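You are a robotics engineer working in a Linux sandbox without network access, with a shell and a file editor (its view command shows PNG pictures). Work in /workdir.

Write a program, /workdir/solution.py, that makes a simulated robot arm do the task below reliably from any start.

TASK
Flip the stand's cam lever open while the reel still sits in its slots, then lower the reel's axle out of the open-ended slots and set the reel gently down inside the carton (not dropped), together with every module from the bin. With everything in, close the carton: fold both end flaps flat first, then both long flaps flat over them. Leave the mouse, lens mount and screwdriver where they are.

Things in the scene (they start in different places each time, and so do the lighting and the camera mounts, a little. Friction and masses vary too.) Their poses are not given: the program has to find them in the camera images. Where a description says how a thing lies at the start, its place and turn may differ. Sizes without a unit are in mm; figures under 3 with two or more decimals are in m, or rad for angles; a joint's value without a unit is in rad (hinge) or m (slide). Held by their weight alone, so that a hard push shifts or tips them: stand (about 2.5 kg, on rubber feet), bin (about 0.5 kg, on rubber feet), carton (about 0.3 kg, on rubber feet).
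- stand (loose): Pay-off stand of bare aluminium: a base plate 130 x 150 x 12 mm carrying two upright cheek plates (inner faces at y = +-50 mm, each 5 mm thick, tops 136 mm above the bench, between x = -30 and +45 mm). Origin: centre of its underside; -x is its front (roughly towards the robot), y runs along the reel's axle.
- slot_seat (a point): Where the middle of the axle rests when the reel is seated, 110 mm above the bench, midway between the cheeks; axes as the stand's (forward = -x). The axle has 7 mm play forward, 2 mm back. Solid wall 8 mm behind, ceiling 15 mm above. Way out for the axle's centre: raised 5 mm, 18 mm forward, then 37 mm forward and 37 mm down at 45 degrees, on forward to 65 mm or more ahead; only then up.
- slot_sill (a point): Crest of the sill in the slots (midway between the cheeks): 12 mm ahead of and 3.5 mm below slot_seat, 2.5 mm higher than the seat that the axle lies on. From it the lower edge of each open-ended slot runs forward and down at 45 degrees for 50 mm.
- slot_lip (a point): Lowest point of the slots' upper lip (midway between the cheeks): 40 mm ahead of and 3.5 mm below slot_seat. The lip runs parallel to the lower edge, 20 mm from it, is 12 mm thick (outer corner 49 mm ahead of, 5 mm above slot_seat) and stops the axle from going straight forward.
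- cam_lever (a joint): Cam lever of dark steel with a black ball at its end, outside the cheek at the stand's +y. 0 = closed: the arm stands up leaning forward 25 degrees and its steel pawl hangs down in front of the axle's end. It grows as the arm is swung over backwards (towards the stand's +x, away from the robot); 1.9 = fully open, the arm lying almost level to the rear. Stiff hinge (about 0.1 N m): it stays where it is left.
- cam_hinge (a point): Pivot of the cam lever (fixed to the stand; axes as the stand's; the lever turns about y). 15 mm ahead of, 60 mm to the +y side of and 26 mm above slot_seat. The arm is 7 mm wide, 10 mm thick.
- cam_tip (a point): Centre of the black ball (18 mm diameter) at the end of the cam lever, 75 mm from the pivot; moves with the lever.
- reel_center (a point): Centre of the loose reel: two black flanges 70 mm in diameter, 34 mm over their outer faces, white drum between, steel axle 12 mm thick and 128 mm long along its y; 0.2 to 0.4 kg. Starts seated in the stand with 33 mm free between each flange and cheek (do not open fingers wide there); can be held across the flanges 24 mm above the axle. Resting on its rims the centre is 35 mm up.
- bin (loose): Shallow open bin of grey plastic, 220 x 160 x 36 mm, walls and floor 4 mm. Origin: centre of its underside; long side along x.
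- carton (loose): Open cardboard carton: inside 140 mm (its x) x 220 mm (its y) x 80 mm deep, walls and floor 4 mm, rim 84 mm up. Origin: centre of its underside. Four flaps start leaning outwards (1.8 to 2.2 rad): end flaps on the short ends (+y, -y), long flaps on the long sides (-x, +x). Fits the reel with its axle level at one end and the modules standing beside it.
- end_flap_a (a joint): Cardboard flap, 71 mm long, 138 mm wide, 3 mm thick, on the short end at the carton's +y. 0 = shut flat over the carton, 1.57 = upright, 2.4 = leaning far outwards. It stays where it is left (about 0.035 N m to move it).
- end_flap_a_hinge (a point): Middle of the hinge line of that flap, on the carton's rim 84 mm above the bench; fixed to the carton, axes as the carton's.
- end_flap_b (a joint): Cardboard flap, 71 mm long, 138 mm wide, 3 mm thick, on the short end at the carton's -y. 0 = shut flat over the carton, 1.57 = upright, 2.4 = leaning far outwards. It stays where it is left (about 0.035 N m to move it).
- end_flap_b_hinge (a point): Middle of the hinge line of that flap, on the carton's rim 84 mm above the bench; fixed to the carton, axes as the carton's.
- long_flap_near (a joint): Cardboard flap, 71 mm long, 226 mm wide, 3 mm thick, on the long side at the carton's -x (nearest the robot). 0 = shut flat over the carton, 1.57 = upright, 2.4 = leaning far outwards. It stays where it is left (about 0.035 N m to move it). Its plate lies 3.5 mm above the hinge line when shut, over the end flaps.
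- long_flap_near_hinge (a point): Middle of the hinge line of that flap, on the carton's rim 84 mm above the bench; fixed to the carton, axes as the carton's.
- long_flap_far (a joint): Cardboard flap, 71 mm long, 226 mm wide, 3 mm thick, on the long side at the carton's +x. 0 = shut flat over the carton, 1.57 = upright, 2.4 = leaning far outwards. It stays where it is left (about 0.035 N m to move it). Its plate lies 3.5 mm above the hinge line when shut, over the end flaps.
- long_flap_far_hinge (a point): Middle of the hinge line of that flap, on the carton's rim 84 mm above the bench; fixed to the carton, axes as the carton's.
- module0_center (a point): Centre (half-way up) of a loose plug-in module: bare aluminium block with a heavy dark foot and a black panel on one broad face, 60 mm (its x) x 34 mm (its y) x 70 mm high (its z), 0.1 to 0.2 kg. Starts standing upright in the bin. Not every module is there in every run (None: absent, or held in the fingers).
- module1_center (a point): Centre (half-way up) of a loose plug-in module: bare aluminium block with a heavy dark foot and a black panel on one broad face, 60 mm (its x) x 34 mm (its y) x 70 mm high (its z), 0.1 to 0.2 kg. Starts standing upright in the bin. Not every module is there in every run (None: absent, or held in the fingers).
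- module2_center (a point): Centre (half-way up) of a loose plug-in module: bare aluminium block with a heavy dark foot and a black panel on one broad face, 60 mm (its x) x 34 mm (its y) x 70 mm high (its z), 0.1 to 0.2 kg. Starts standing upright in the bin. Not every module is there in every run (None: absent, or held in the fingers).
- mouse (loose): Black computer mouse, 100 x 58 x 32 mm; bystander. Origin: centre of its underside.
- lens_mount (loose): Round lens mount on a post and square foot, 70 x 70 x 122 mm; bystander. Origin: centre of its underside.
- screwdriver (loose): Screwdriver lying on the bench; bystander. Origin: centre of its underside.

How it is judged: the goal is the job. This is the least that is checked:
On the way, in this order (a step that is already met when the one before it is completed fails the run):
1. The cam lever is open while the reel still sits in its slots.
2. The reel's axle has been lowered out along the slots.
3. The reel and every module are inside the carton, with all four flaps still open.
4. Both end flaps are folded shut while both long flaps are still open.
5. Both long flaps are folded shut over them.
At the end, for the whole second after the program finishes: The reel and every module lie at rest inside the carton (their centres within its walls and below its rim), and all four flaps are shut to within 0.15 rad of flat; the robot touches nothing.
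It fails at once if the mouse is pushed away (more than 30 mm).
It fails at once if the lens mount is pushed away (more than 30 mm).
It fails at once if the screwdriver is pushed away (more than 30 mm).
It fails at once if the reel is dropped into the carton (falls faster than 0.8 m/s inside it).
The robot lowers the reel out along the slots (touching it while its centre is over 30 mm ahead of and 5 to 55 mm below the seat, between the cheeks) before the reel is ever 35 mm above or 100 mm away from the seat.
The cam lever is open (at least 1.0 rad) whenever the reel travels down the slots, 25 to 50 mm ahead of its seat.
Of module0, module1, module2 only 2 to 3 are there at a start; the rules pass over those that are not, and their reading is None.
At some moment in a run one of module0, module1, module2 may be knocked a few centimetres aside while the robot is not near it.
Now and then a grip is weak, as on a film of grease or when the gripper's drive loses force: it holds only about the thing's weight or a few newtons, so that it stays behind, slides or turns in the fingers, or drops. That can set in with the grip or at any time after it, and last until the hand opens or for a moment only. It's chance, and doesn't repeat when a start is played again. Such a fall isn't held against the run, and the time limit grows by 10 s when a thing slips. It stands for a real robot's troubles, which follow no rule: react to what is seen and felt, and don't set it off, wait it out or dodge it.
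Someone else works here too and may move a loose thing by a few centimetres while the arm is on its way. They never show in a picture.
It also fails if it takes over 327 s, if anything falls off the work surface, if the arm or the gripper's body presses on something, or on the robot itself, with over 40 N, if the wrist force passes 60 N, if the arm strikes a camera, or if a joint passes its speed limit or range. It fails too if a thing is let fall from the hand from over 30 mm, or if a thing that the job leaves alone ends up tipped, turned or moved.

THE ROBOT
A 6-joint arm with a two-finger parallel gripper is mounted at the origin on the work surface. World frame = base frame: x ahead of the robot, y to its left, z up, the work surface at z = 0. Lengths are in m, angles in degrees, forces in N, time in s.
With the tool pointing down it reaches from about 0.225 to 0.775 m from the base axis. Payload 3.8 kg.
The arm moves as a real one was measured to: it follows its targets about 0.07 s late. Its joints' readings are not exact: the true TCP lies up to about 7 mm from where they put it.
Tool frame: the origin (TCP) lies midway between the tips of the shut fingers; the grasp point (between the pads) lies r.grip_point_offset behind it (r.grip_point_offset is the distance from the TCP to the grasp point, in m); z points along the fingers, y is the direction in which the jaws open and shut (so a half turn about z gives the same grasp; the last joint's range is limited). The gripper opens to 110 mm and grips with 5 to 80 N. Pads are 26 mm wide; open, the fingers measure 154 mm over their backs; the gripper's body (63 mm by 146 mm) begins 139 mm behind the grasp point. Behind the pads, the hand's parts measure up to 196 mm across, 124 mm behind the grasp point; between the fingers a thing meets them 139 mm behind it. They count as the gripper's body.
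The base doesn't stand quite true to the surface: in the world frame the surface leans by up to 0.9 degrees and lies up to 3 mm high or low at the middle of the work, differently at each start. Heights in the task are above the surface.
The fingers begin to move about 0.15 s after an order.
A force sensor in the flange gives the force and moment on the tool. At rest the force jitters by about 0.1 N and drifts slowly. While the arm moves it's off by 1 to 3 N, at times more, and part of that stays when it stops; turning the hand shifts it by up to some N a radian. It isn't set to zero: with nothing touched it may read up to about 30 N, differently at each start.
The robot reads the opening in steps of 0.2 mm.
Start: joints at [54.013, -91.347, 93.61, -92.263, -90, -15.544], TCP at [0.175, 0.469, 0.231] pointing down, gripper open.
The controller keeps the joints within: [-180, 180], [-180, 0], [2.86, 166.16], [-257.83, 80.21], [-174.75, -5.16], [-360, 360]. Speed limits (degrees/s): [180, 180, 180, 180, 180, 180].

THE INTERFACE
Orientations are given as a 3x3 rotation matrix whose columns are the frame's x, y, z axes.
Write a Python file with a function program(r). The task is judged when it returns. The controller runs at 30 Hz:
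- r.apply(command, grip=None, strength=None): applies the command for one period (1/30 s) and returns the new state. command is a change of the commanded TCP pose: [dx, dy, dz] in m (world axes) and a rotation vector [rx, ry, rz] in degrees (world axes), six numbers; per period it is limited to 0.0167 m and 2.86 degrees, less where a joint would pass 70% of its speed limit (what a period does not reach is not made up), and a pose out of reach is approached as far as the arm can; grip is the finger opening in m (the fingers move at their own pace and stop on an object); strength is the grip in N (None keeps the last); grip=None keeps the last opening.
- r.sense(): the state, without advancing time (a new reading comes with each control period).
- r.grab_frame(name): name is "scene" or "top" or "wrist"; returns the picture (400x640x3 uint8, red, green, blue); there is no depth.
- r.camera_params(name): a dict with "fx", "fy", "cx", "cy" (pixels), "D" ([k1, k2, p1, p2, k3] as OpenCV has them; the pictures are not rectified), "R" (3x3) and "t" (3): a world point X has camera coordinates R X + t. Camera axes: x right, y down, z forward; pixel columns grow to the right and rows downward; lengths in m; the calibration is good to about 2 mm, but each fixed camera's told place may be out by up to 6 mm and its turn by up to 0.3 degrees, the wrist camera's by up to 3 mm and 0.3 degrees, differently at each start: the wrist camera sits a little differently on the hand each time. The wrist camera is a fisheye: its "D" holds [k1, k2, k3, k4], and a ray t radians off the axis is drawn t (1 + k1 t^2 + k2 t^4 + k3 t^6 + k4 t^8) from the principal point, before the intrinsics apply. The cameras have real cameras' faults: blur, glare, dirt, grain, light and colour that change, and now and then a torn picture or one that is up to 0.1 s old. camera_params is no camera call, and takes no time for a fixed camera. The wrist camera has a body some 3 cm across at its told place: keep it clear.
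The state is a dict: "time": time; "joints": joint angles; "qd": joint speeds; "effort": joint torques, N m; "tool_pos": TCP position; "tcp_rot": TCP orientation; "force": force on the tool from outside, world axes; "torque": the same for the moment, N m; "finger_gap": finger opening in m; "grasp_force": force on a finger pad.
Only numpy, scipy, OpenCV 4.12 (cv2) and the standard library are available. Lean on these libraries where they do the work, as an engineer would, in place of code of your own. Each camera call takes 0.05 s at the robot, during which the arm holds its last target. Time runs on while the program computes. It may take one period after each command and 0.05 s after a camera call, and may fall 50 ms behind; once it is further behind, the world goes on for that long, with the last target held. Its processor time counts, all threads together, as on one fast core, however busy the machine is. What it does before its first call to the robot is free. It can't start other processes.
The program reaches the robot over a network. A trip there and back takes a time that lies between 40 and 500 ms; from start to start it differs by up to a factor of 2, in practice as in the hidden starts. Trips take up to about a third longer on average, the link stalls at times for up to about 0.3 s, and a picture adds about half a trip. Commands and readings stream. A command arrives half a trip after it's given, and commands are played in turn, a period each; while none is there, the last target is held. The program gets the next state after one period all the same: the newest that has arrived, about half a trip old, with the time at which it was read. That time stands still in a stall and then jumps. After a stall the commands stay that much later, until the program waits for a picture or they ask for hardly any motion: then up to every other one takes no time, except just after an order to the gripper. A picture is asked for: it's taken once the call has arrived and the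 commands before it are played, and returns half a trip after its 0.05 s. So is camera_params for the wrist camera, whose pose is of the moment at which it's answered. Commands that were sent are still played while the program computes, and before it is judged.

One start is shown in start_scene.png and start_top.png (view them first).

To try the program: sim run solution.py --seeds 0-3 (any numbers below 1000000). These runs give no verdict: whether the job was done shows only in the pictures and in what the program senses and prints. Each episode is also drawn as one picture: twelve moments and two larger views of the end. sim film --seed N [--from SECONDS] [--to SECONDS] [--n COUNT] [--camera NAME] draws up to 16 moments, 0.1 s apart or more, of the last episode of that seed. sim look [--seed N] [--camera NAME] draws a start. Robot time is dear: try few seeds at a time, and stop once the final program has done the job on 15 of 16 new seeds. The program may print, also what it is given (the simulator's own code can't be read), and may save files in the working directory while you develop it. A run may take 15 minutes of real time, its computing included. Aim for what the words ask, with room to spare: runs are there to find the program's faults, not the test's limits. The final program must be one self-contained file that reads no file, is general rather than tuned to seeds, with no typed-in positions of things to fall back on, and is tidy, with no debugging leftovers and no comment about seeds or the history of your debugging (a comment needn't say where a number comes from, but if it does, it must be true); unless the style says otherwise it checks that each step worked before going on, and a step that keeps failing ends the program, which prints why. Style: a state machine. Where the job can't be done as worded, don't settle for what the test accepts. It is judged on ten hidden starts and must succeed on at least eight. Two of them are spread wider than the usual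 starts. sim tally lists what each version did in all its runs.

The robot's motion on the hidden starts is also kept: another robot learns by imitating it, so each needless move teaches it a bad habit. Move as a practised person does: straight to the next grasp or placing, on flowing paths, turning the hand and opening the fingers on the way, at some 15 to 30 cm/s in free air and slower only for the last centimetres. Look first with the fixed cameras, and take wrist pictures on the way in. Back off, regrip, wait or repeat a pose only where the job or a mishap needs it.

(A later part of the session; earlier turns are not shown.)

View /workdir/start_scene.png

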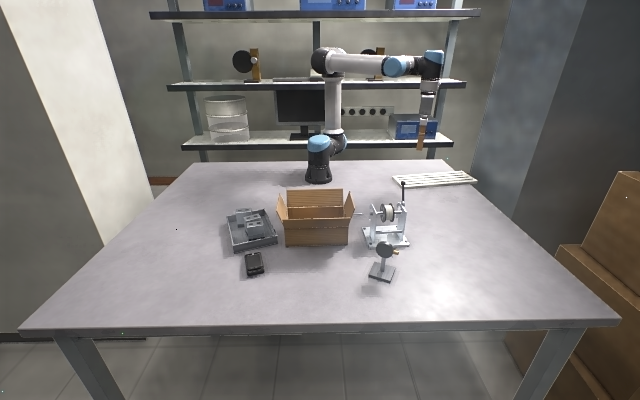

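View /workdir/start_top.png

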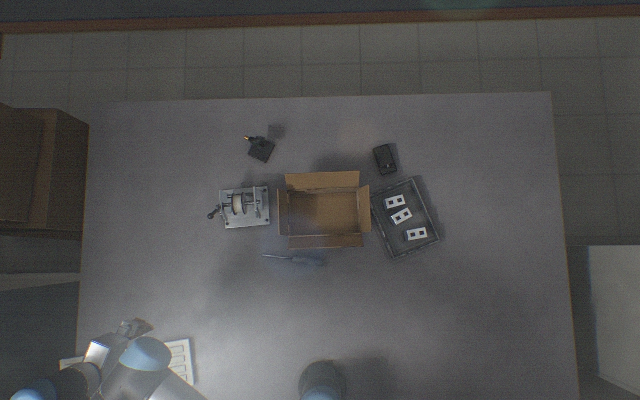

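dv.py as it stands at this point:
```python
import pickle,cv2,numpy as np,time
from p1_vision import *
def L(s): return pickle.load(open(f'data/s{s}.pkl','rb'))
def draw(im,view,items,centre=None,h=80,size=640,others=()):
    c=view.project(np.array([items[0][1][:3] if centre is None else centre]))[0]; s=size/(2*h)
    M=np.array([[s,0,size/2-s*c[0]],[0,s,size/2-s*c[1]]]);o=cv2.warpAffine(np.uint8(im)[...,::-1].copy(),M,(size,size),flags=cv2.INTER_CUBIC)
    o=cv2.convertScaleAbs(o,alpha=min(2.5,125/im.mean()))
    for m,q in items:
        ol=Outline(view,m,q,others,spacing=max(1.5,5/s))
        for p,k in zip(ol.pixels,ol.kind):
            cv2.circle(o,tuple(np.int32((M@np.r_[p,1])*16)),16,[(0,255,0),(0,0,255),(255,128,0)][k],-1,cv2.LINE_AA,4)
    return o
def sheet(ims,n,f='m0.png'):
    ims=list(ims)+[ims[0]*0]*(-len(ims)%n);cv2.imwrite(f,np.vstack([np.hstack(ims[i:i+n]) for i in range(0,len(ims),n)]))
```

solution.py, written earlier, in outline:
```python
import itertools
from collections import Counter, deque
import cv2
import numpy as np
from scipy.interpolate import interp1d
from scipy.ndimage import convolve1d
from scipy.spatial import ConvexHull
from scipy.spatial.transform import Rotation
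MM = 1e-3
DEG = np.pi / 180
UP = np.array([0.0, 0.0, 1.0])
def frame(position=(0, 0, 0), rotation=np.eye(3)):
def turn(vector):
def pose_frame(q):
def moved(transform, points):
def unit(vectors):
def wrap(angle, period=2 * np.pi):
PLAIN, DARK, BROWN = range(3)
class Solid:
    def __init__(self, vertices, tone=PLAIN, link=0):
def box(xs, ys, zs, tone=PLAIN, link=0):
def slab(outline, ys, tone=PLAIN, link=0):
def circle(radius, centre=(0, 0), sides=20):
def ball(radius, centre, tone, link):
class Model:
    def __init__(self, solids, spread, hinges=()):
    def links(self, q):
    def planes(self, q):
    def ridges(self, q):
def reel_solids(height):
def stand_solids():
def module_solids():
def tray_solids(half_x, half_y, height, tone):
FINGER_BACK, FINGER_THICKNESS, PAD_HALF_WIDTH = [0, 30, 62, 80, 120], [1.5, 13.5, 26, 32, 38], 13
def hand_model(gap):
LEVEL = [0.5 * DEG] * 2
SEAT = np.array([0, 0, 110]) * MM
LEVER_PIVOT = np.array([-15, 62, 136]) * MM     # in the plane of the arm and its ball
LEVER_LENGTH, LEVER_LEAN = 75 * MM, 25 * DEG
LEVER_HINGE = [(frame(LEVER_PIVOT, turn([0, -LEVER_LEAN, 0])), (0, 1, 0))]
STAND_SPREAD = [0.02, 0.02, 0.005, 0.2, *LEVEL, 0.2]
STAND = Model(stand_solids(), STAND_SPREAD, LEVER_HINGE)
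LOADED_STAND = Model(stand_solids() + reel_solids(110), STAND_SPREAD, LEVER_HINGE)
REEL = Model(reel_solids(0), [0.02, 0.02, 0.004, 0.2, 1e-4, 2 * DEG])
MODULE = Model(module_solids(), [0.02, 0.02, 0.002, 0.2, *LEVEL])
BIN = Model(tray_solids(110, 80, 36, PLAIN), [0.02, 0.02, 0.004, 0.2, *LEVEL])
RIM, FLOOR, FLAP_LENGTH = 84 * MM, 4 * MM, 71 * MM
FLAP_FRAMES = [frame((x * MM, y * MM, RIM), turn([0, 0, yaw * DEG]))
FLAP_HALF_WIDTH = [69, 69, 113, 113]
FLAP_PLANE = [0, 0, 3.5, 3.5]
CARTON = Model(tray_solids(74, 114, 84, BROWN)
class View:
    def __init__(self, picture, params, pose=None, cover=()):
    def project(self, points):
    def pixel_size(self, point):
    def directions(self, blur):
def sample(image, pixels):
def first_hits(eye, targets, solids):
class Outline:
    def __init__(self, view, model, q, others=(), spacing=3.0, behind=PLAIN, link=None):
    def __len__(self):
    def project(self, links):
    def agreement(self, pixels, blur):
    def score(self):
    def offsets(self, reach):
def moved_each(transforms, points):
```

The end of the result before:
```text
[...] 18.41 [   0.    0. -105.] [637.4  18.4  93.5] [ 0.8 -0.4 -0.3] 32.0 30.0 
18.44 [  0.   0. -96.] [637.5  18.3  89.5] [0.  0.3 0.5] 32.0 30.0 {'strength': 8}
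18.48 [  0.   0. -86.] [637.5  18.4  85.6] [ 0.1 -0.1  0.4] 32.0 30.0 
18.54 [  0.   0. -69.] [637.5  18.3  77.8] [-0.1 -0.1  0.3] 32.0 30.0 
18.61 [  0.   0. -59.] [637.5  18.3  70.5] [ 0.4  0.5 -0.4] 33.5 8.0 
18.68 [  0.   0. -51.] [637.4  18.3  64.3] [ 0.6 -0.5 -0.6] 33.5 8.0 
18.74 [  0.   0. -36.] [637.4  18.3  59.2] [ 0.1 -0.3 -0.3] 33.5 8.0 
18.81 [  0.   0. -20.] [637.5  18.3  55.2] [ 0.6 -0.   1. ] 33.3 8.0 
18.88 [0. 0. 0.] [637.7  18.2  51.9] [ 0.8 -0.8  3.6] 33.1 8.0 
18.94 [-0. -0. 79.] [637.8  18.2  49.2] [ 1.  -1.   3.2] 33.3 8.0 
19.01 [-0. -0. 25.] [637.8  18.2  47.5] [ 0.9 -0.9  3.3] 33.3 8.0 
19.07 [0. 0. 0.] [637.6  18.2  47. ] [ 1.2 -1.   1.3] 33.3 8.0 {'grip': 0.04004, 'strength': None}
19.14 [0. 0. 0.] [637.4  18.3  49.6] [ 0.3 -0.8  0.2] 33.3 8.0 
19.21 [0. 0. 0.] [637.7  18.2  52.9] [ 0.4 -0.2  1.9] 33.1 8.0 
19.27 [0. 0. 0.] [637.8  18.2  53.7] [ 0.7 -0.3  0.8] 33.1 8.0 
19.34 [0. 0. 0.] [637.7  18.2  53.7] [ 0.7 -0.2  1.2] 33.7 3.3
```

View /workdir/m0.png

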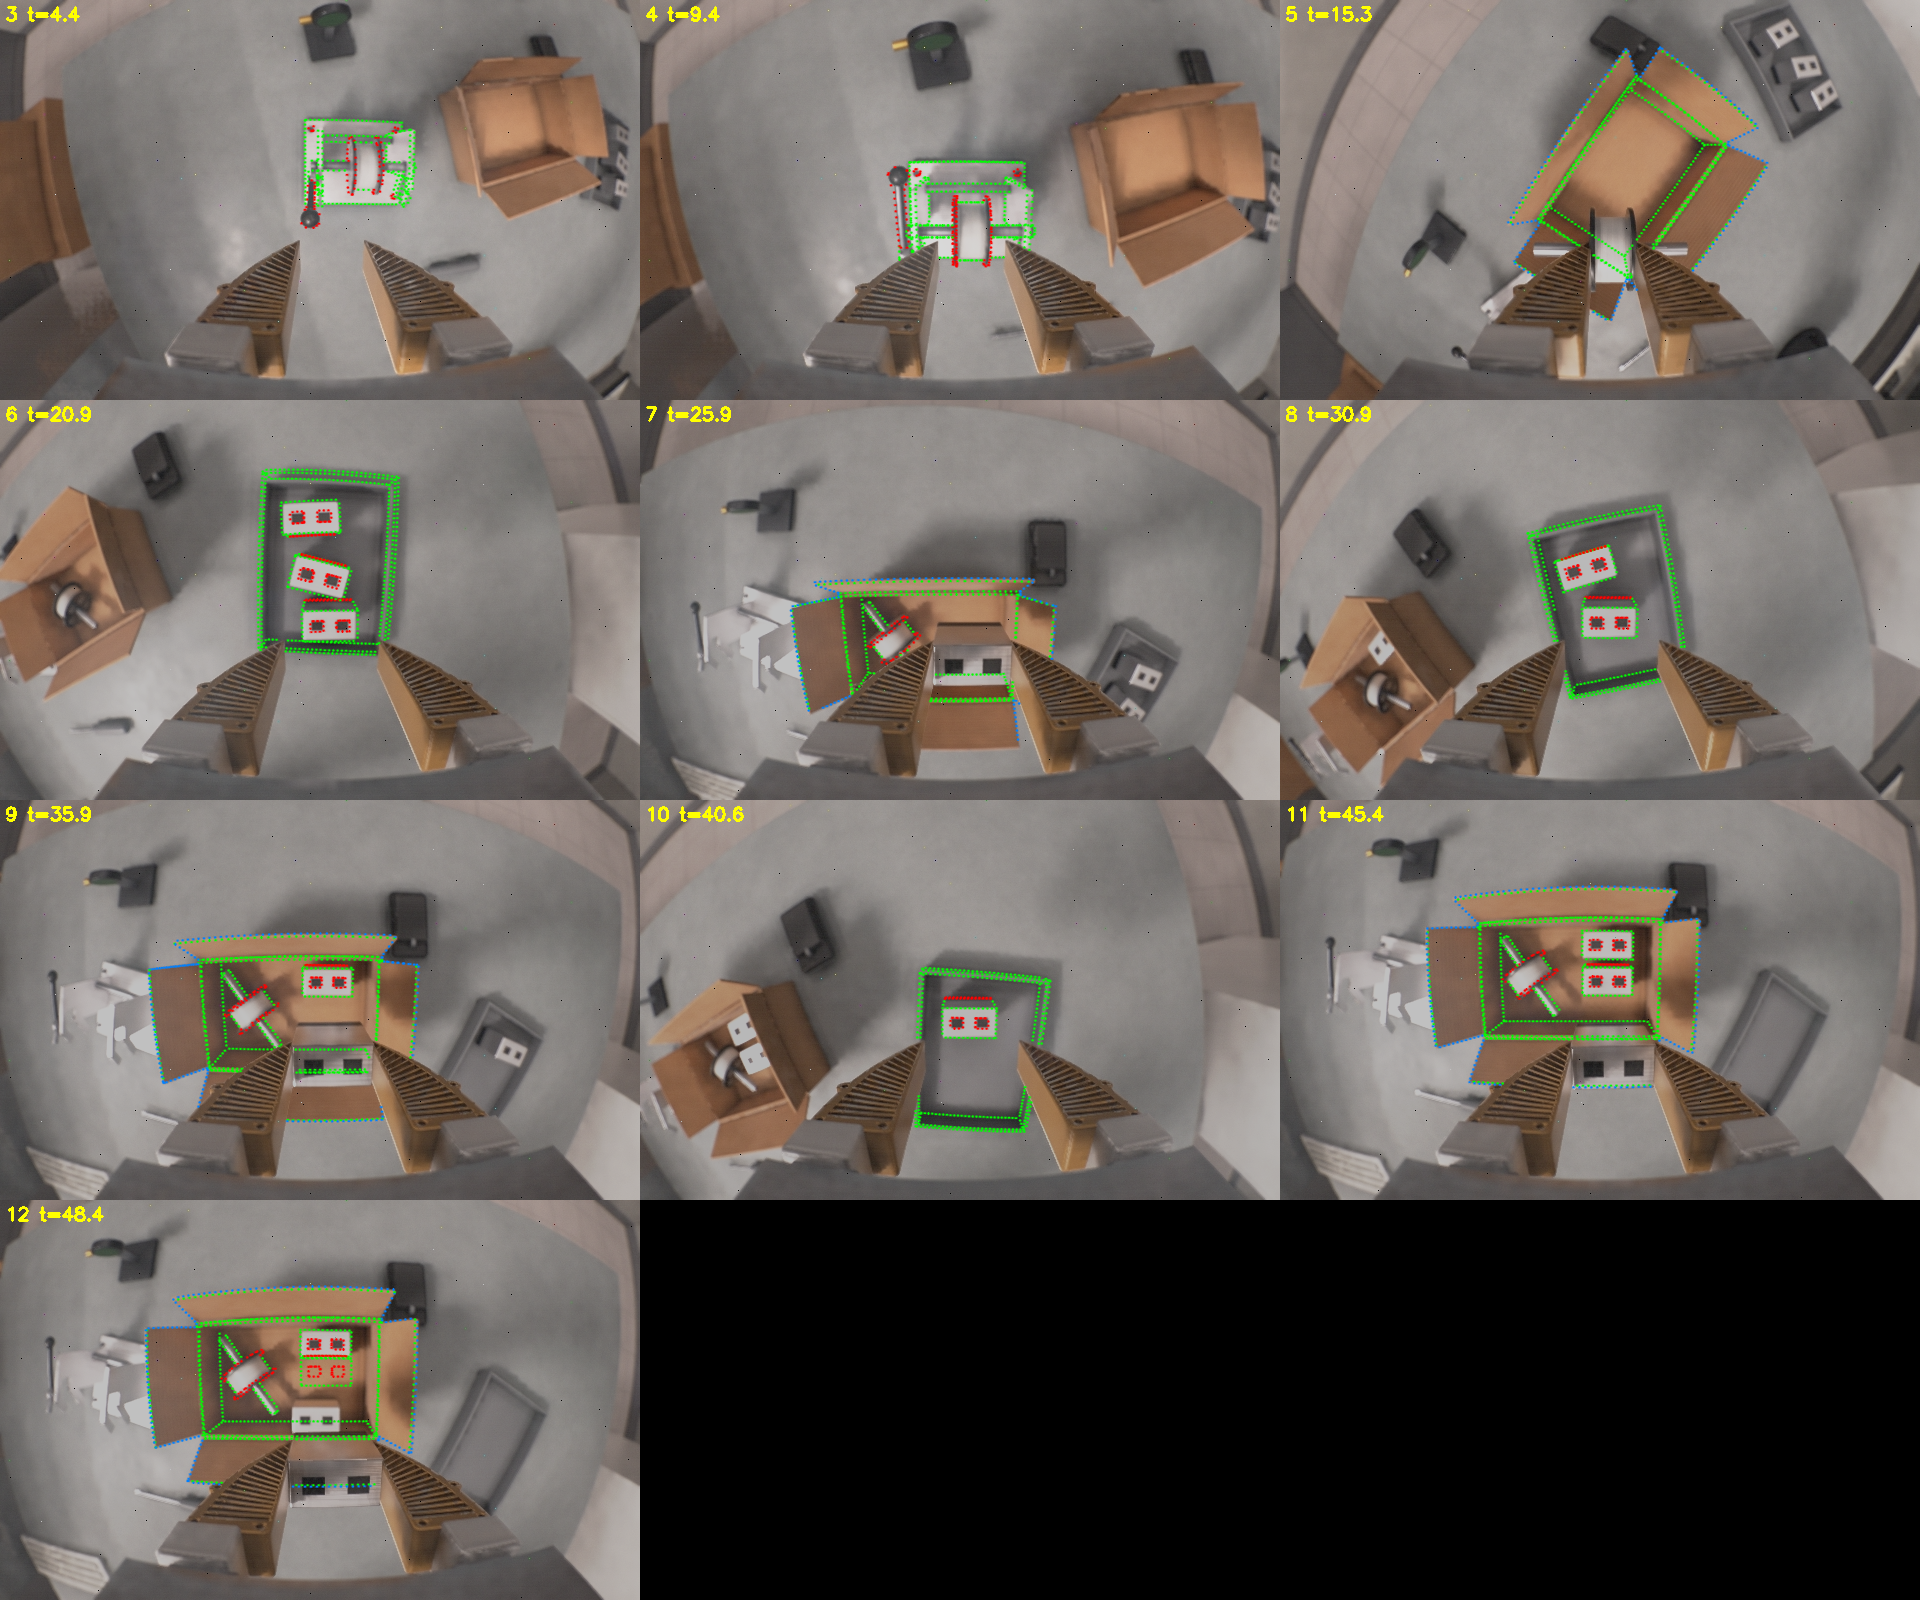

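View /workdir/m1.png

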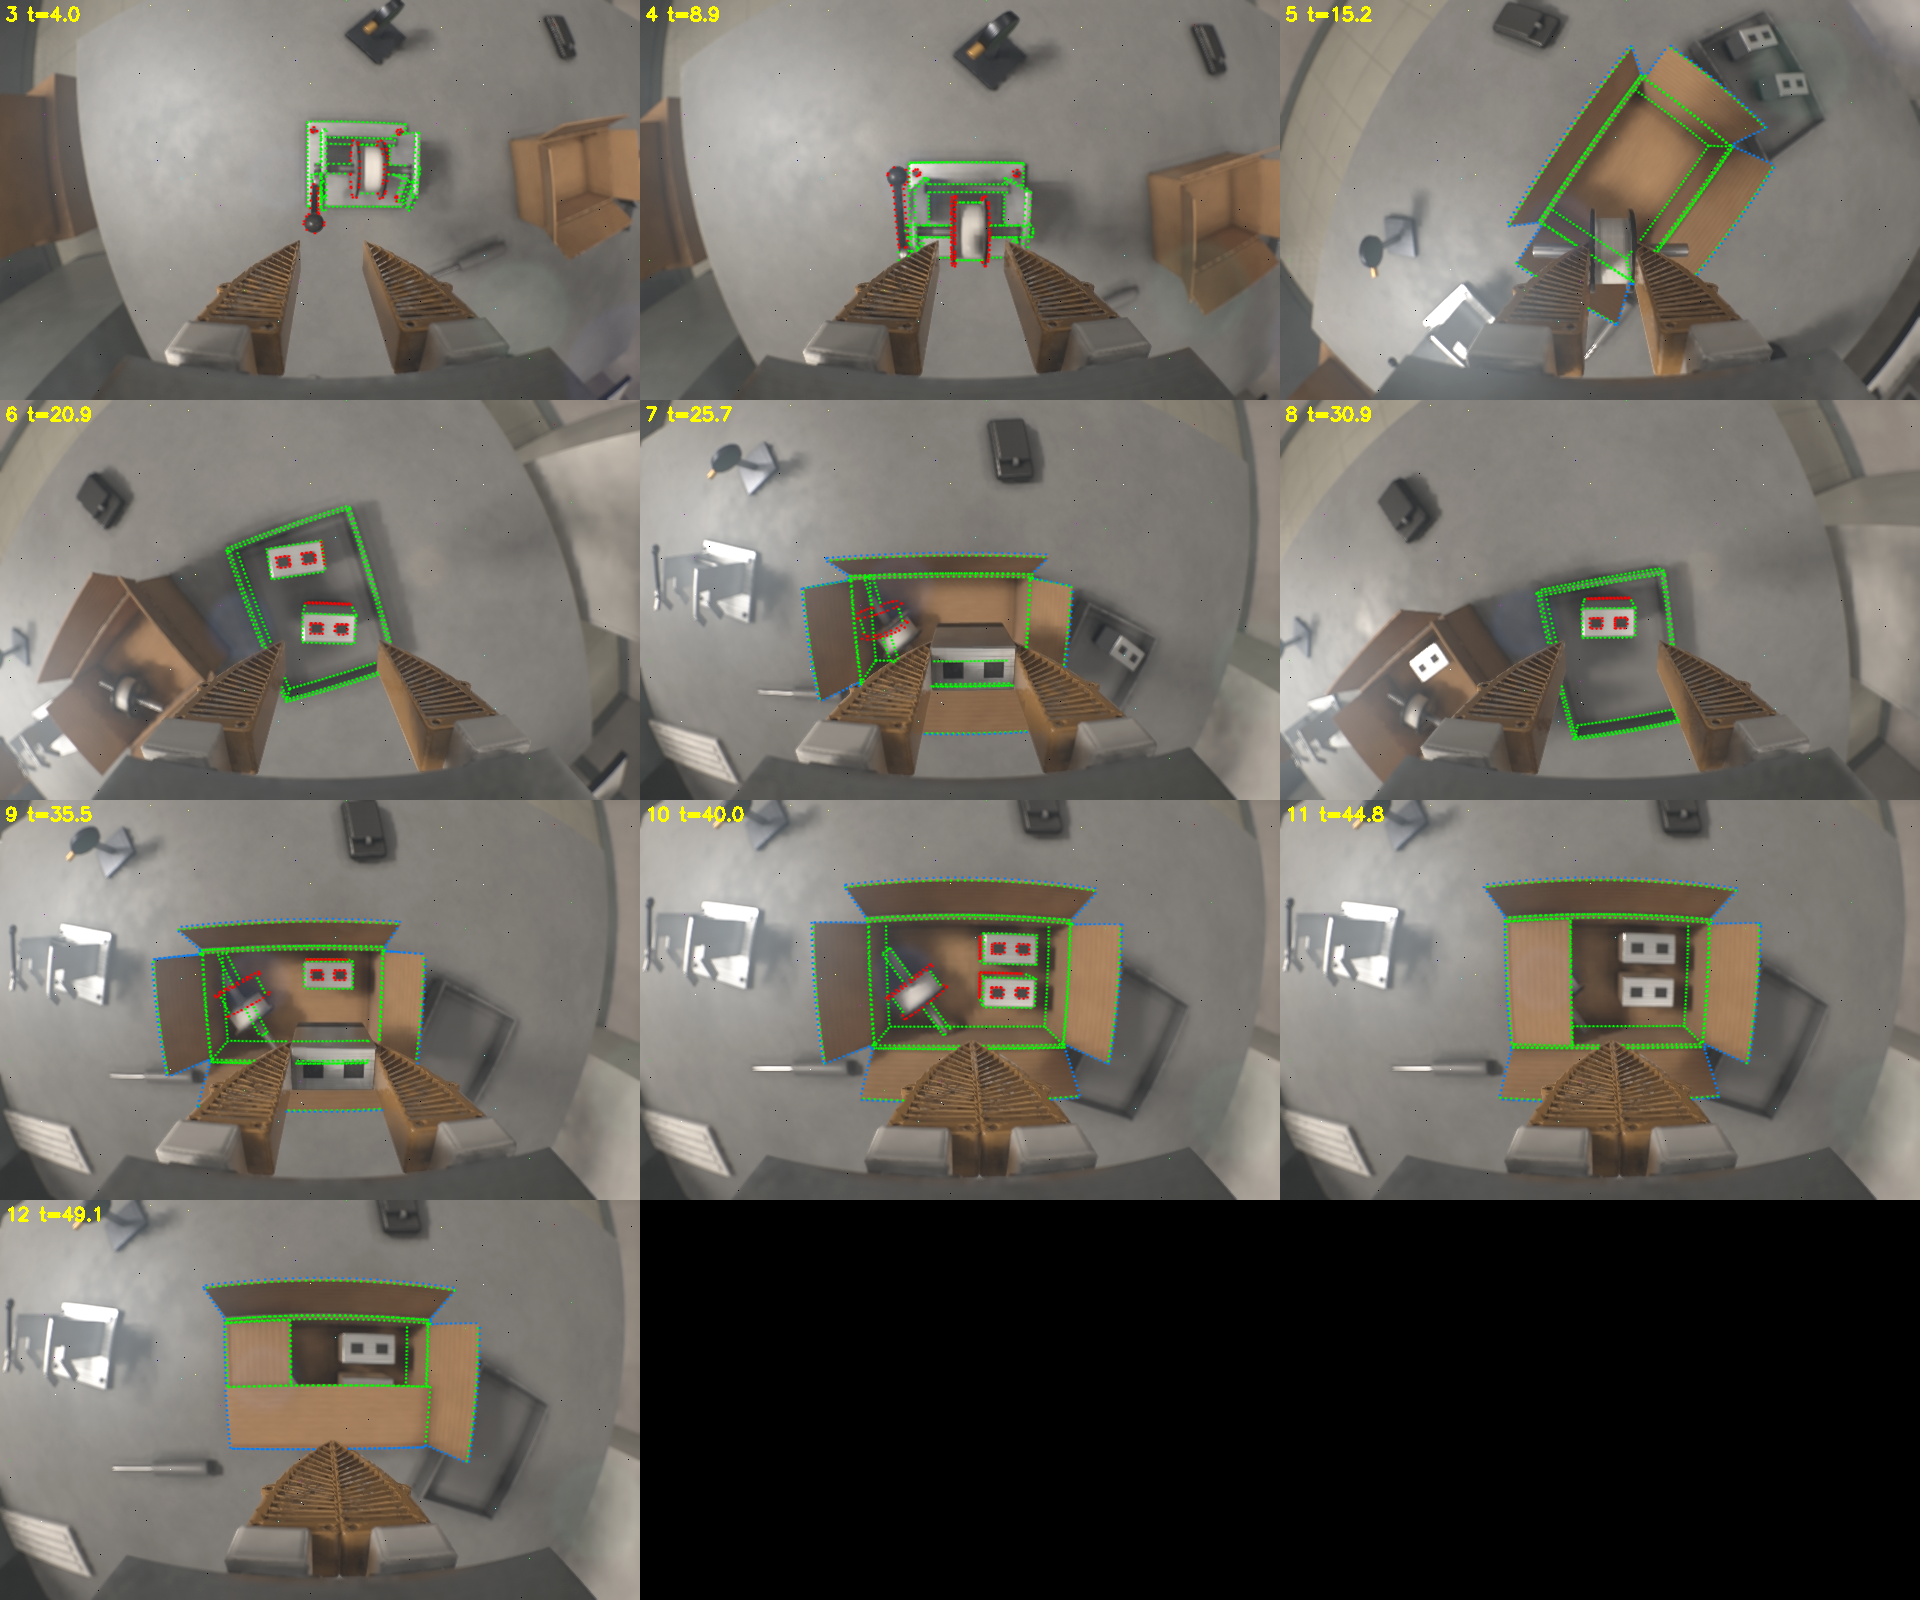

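```bash
cd /workdir; cat > t6.py <<'E'
import pickle,numpy as np
from solution import *
np.set_printoptions(suppress=True,linewidth=200,precision=1)
for s,ts in [(0,[46.3]),(1,[41.6]),(2,[16.1]),(3,[18.1,32.2])]:
    G=pickle.load(open(f'data/run{s}.pkl','rb'));T=np.array([x[2]['time'] for x in G['steps']])
    for t in ts: print(s,t,[G['steps'][np.abs(T-t-d).argmin()][2]['tool_pos']*1e3 for d in (-.5,0,.5)],[round(p[4],1) for p in G['pics'] if abs(p[4]-t)<3])
    for n,name,q,sc in G['fits']:
        if n>2 and name in('MODULE','BIN','CARTON') and sc>.4:
            im,p,pose,cover,t=G['pics'][n];v=View(im,p,pose,cover)
            if name=='MODULE':
                q2,s2=refine([v],MODULE,q,spread=[.02,.02,.02,.2,.005,.005],reaches=(2,1.5,1,1));print('   ',n,name,q[:3]*1e3,'free z',round(q2[2]*1e3-39,1),round(sc,2),round(s2,2))
            else: print('   ',n,name,q[:3]*1e3,q[3:6]/DEG)
E
python3 t6.py
```

```text
0 46.3 [array([551.7, -85.2, 213.9]), array([551.4, -86.7, 185. ]), array([553. , -87.3,  90.1])] [45.4, 48.4]
    5 CARTON [592.7 -32.8  -2.3] [4.5 0.4 0.1]
    6 BIN [ 507.5 -374.8    8.7] [-20.2   0.1  -0.1]
    6 MODULE [ 444.1 -357.6   47. ] free z -12.8 0.65 0.69
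    6 MODULE [ 496.7 -362.4   47.2] free z -10.9 0.45 0.67
    6 MODULE [ 560.7 -373.4   47.1] free z -10.3 0.6 0.69
    7 CARTON [592.7 -31.7  -1.7] [4.6 0.3 0.2]
    8 BIN [ 503.2 -372.6    4. ] [-20.1  -0.2  -0. ]
    8 MODULE [ 497.5 -363.4   42.4] free z -15.5 0.66 0.65
    8 MODULE [ 560.9 -373.3   42.2] free z -6.6 0.45 0.5
    9 CARTON [591.3 -31.7  -3. ] [4.6 0.4 0.3]
    9 MODULE [637.9 -77.   46. ] free z -8.9 0.67 0.63
    10 BIN [ 499.9 -370.1   -3.3] [-20.   -0.2   0.1]
    10 MODULE [ 560.3 -373.3   35. ] free z -13.8 0.71 0.67
    11 CARTON [591.  -32.3  -2.2] [4.5 0.7 0.4]
    11 MODULE [636.7 -77.1  45.5] free z -8.1 0.93 0.9
    11 MODULE [592.8 -80.6  43.8] free z -8.9 0.69 0.65
    12 CARTON [589.8 -32.8  -1.2] [4.4 0.9 0.4]
    12 MODULE [636.6 -76.7  45.2] free z -9.9 0.93 0.9
1 41.6 [array([644. , 124.9,  92.1]), array([613.9, 175.7, 164.9]), array([547.1, 287.4, 164.9])] [42.7]
    5 CARTON [641.2  74.1  -7.1] [-3.9  0.2 -0.1]
    6 BIN [430.4 365.6  -0.2] [19.3  0.  -0.1]
    6 MODULE [370.6 337.9  38. ] free z -15.4 0.69 0.68
    6 MODULE [486.7 388.3  38.1] free z -11.4 0.61 0.63
    6 MODULE [422.2 366.4  38. ] free z -13.8 0.45 0.47
    7 CARTON [640.   75.   -7.5] [-4.   0.5 -0.1]
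    8 BIN [426.1 363.9  -2.1] [18.8 -0.1 -0.2]
    8 MODULE [421.8 366.2  36.1] free z -16.3 0.68 0.68
    8 MODULE [486.7 388.1  36. ] free z -14.4 0.45 0.48
    9 CARTON [639.9  74.9  -7.4] [-3.9  0.9 -0.2]
    9 MODULE [687.4 122.6  32.8] free z -20.2 0.69 0.67
    10 BIN [426.6 363.6  -1.5] [19.1  0.  -0.4]
    10 MODULE [486.7 388.2  36.6] free z -15.7 0.63 0.68
    11 CARTON [639.5  75.7  -7.7] [-3.8  1.  -0.1]
    11 MODULE [672.4 129.4  32.3] free z -7.9 0.43 0.38
    11 MODULE [637.7 127.5  32.3] free z -16.6 0.89 0.63
    12 CARTON [639.6  76.   -7.2] [-3.7  0.9  0.1]
    12 CARTON [639.7  76.   -7.2] [-3.7  1.   0.1]
    12 MODULE [637.6 128.   32.2] free z -14.6 0.73 0.58
    12 MODULE [595.8 133.6  35. ] free z -11.7 0.71 0.53
    13 CARTON [639.8  76.4  -6.6] [-3.7  0.6  0.4]
    13 CARTON [640.1  76.4  -6.6] [-3.7  0.6  0.3]
    14 CARTON [639.7  76.3  -5. ] [-3.7  1.   0.3]
    14 CARTON [639.2  76.7  -5.5] [-3.7  1.2  0.4]
2 16.1 [array([496.4, -61.3, 219. ]), array([490.4, -60.8, 186.9]), array([488.5, -60.5,  87.7])] [15.2]
    5 CARTON [ 494.1 -116.    -6.1] [ 5.3 -0.3  0.4]
    6 BIN [ 435.4 -381.4  -10.5] [-15.8  -0.1   0. ]
    6 MODULE [ 499.2 -401.4   27.8] free z -16.4 0.74 0.74
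    6 MODULE [ 415.  -387.8   27.9] free z -21.8 0.66 0.64
    7 CARTON [ 511.1 -124.1   -6.8] [ 5.4 -0.3  0.5]
    8 BIN [ 434.9 -381.3  -10.9] [-15.9   0.    0.1]
    8 MODULE [ 498.1 -401.5   27.5] free z -23.4 0.66 0.65
    9 CARTON [ 511.3 -123.6   -7.3] [ 5.5 -0.4  0.7]
    9 MODULE [ 552.6 -166.6   29.2] free z -17.6 0.65 0.46
    10 CARTON [ 511.1 -124.7   -6.6] [ 5.4 -0.4  0.7]
    10 CARTON [ 511.  -124.8   -6.6] [ 5.4 -0.4  0.6]
    10 MODULE [ 552.5 -166.9   29.5] free z -15.2 0.9 0.71
    10 MODULE [ 503.2 -171.5   29.8] free z -17.4 0.76 0.6
    11 CARTON [ 511.1 -124.6   -7. ] [ 5.4 -0.1  0.6]
    11 CARTON [ 511.3 -125.    -6.1] [ 5.3 -0.3  0.5]
    12 CARTON [ 509.3 -124.4   -8.3] [ 5.6 -0.   0.5]
    12 CARTON [ 509.8 -124.5   -6.7] [5.4 0.2 0.6]
3 18.1 [array([ 472.2, -189.7,  215.1]), array([488.2, -60.8, 215.1]), array([502.4,  54.6, 215.1])] [18.7]
3 32.2 [array([528.9, 190.5,  37.4]), array([528.9, 190.6,  38.1]), array([528.6, 190.5,  62.6])] [34.1]
    5 CARTON [489.7 148.1  -8.5] [-2.3 -0.3  0.1]
    6 BIN [395.4 368.1  -8.1] [-3.1  0.   0.2]
    6 MODULE [337.2 378.1  30.1] free z -19.3 0.69 0.69
    6 MODULE [408.  375.9  30.2] free z -19.1 0.45 0.48
    7 CARTON [489.5 147.1  -8.6] [-2.2 -0.4  0.1]
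    8 BIN [394.7 364.9  -9.6] [-3.1 -0.3  0.1]
    8 MODULE [394.2 411.   29.4] free z -14.1 0.51 0.53
    9 CARTON [488.8 147.1  -8.3] [-2.2 -0.1  0.1]
    9 MODULE [528.6 191.4  31.3] free z -14.8 0.51 0.5
    10 CARTON [488.7 147.5  -8.2] [-2.3  0.1  0. ]
    10 CARTON [488.6 147.6  -8.1] [-2.3  0.1  0. ]
    10 MODULE [529.1 192.   30.6] free z -11.6 0.64 0.62
    10 MODULE [479.3 194.1  28.9] free z -14.2 0.79 0.51
    11 CARTON [491.4 148.7  -5.7] [-2.3  0.6  0.5]
    11 CARTON [491.5 149.2  -5.1] [-2.1  0.4  0.9]
    12 CARTON [487.9 148.7  -9.2] [-2.3  0.4  0.6]
    12 CARTON [488.3 147.9  -8. ] [-2.2  0.4  0.3]
```

```bash
cd /workdir; cat > t7.py <<'E'
import pickle,numpy as np,collections
from solution import *
import dv;dv.Outline=Outline
acc=collections.defaultdict(list);ims=[]
for s in range(4):
    G=pickle.load(open(f'data/run{s}.pkl','rb'))
    for n,name,q,sc in G['fits']:
        if name=='CARTON':zc=q[2]
        if n>2 and name=='MODULE' and sc>.6 and any(f[0]==n and f[1]=='CARTON' for f in G['fits']):
            im,p,pose,cover,t=G['pics'][n];v=View(im,p,pose,cover);q=q.copy();q[2]=zc+.039
            q,_=refine([v],MODULE,q,spread=[.02,.02,1e-5,.2,1e-5,1e-5],reaches=(3,2,1.5))
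            o=Outline(v,MODULE,q,spacing=1);d,w=o.offsets(2);L=o.local*1e3
            px=v.pixel_size(q[:3]+[0,0,.035])*1e3
            c=v.project(np.array([q[:3]+[0,0,.035]]))[0]
            out=np.sign(((o.pixels-c)*o.normals).sum(1))
            for key,m in dict(end=(np.abs(L[:,0])>29.9)&(L[:,2]>34.9),side=(np.abs(L[:,1])>16.9)&(L[:,2]>34.9),so=np.abs(np.abs(L[:,0])-21)<.01,si=(np.abs(np.abs(L[:,0])-7)<.01),ss=np.abs(np.abs(L[:,1])-6)<.01).items():
                m=m&(w>.3)
                if m.any(): acc[key].append(np.mean((d*out)[m])*px)
            if len(ims)<6 and n%2: ims.append(dv.draw(im,v,[(MODULE,q)],q[:3]+[0,0,.03],h=40))
for k,a in acc.items(): print(k,np.median(a).round(2),np.std(a).round(2),len(a))
dv.sheet(ims,3)
E
python3 t7.py
```

View /workdir/m0.png

```text
end -0.42 0.26 13
side -0.64 0.31 13
so -0.3 0.3 13
si 0.39 0.23 13
ss -0.42 0.23 13
```

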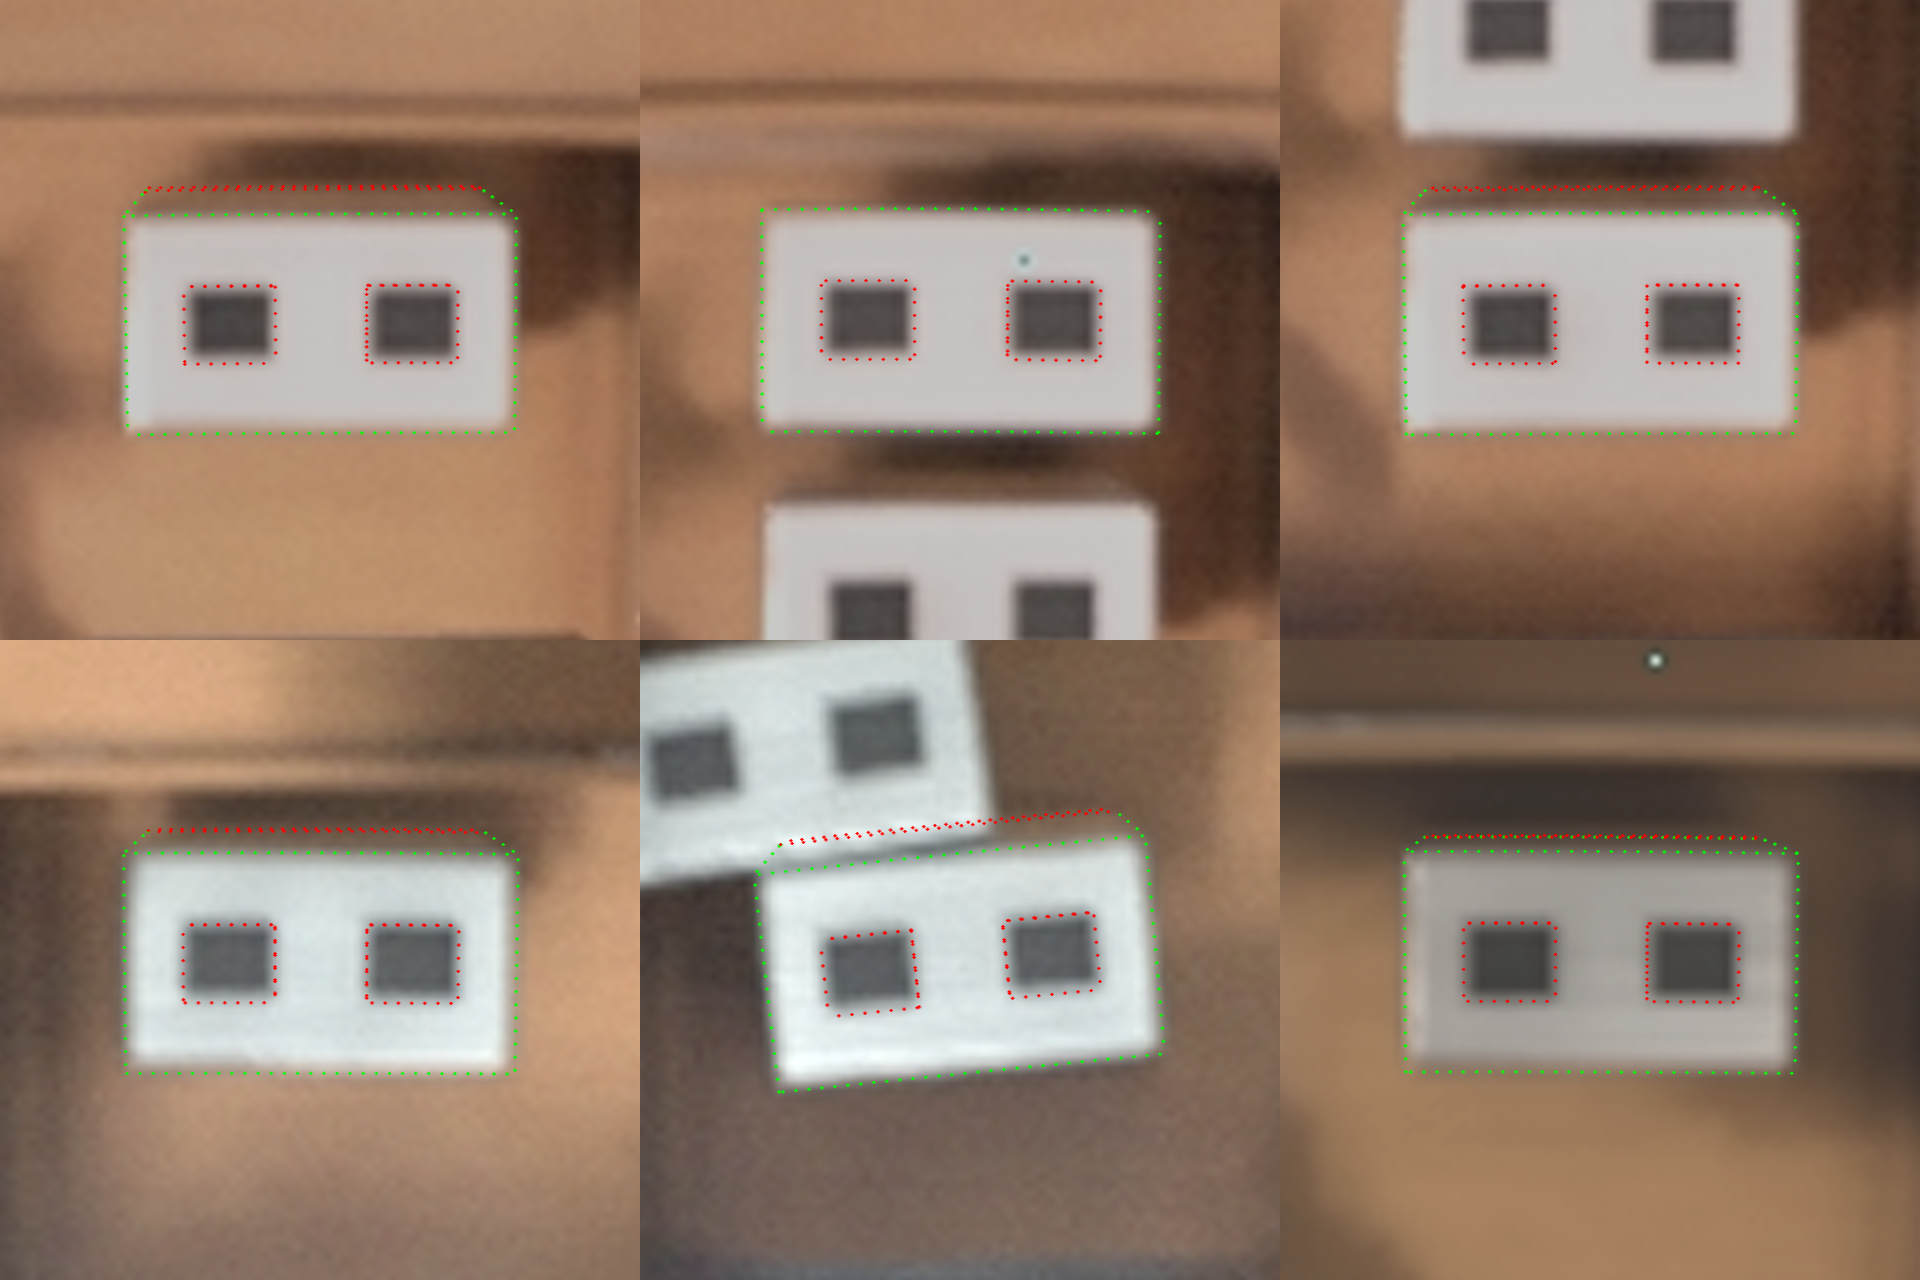

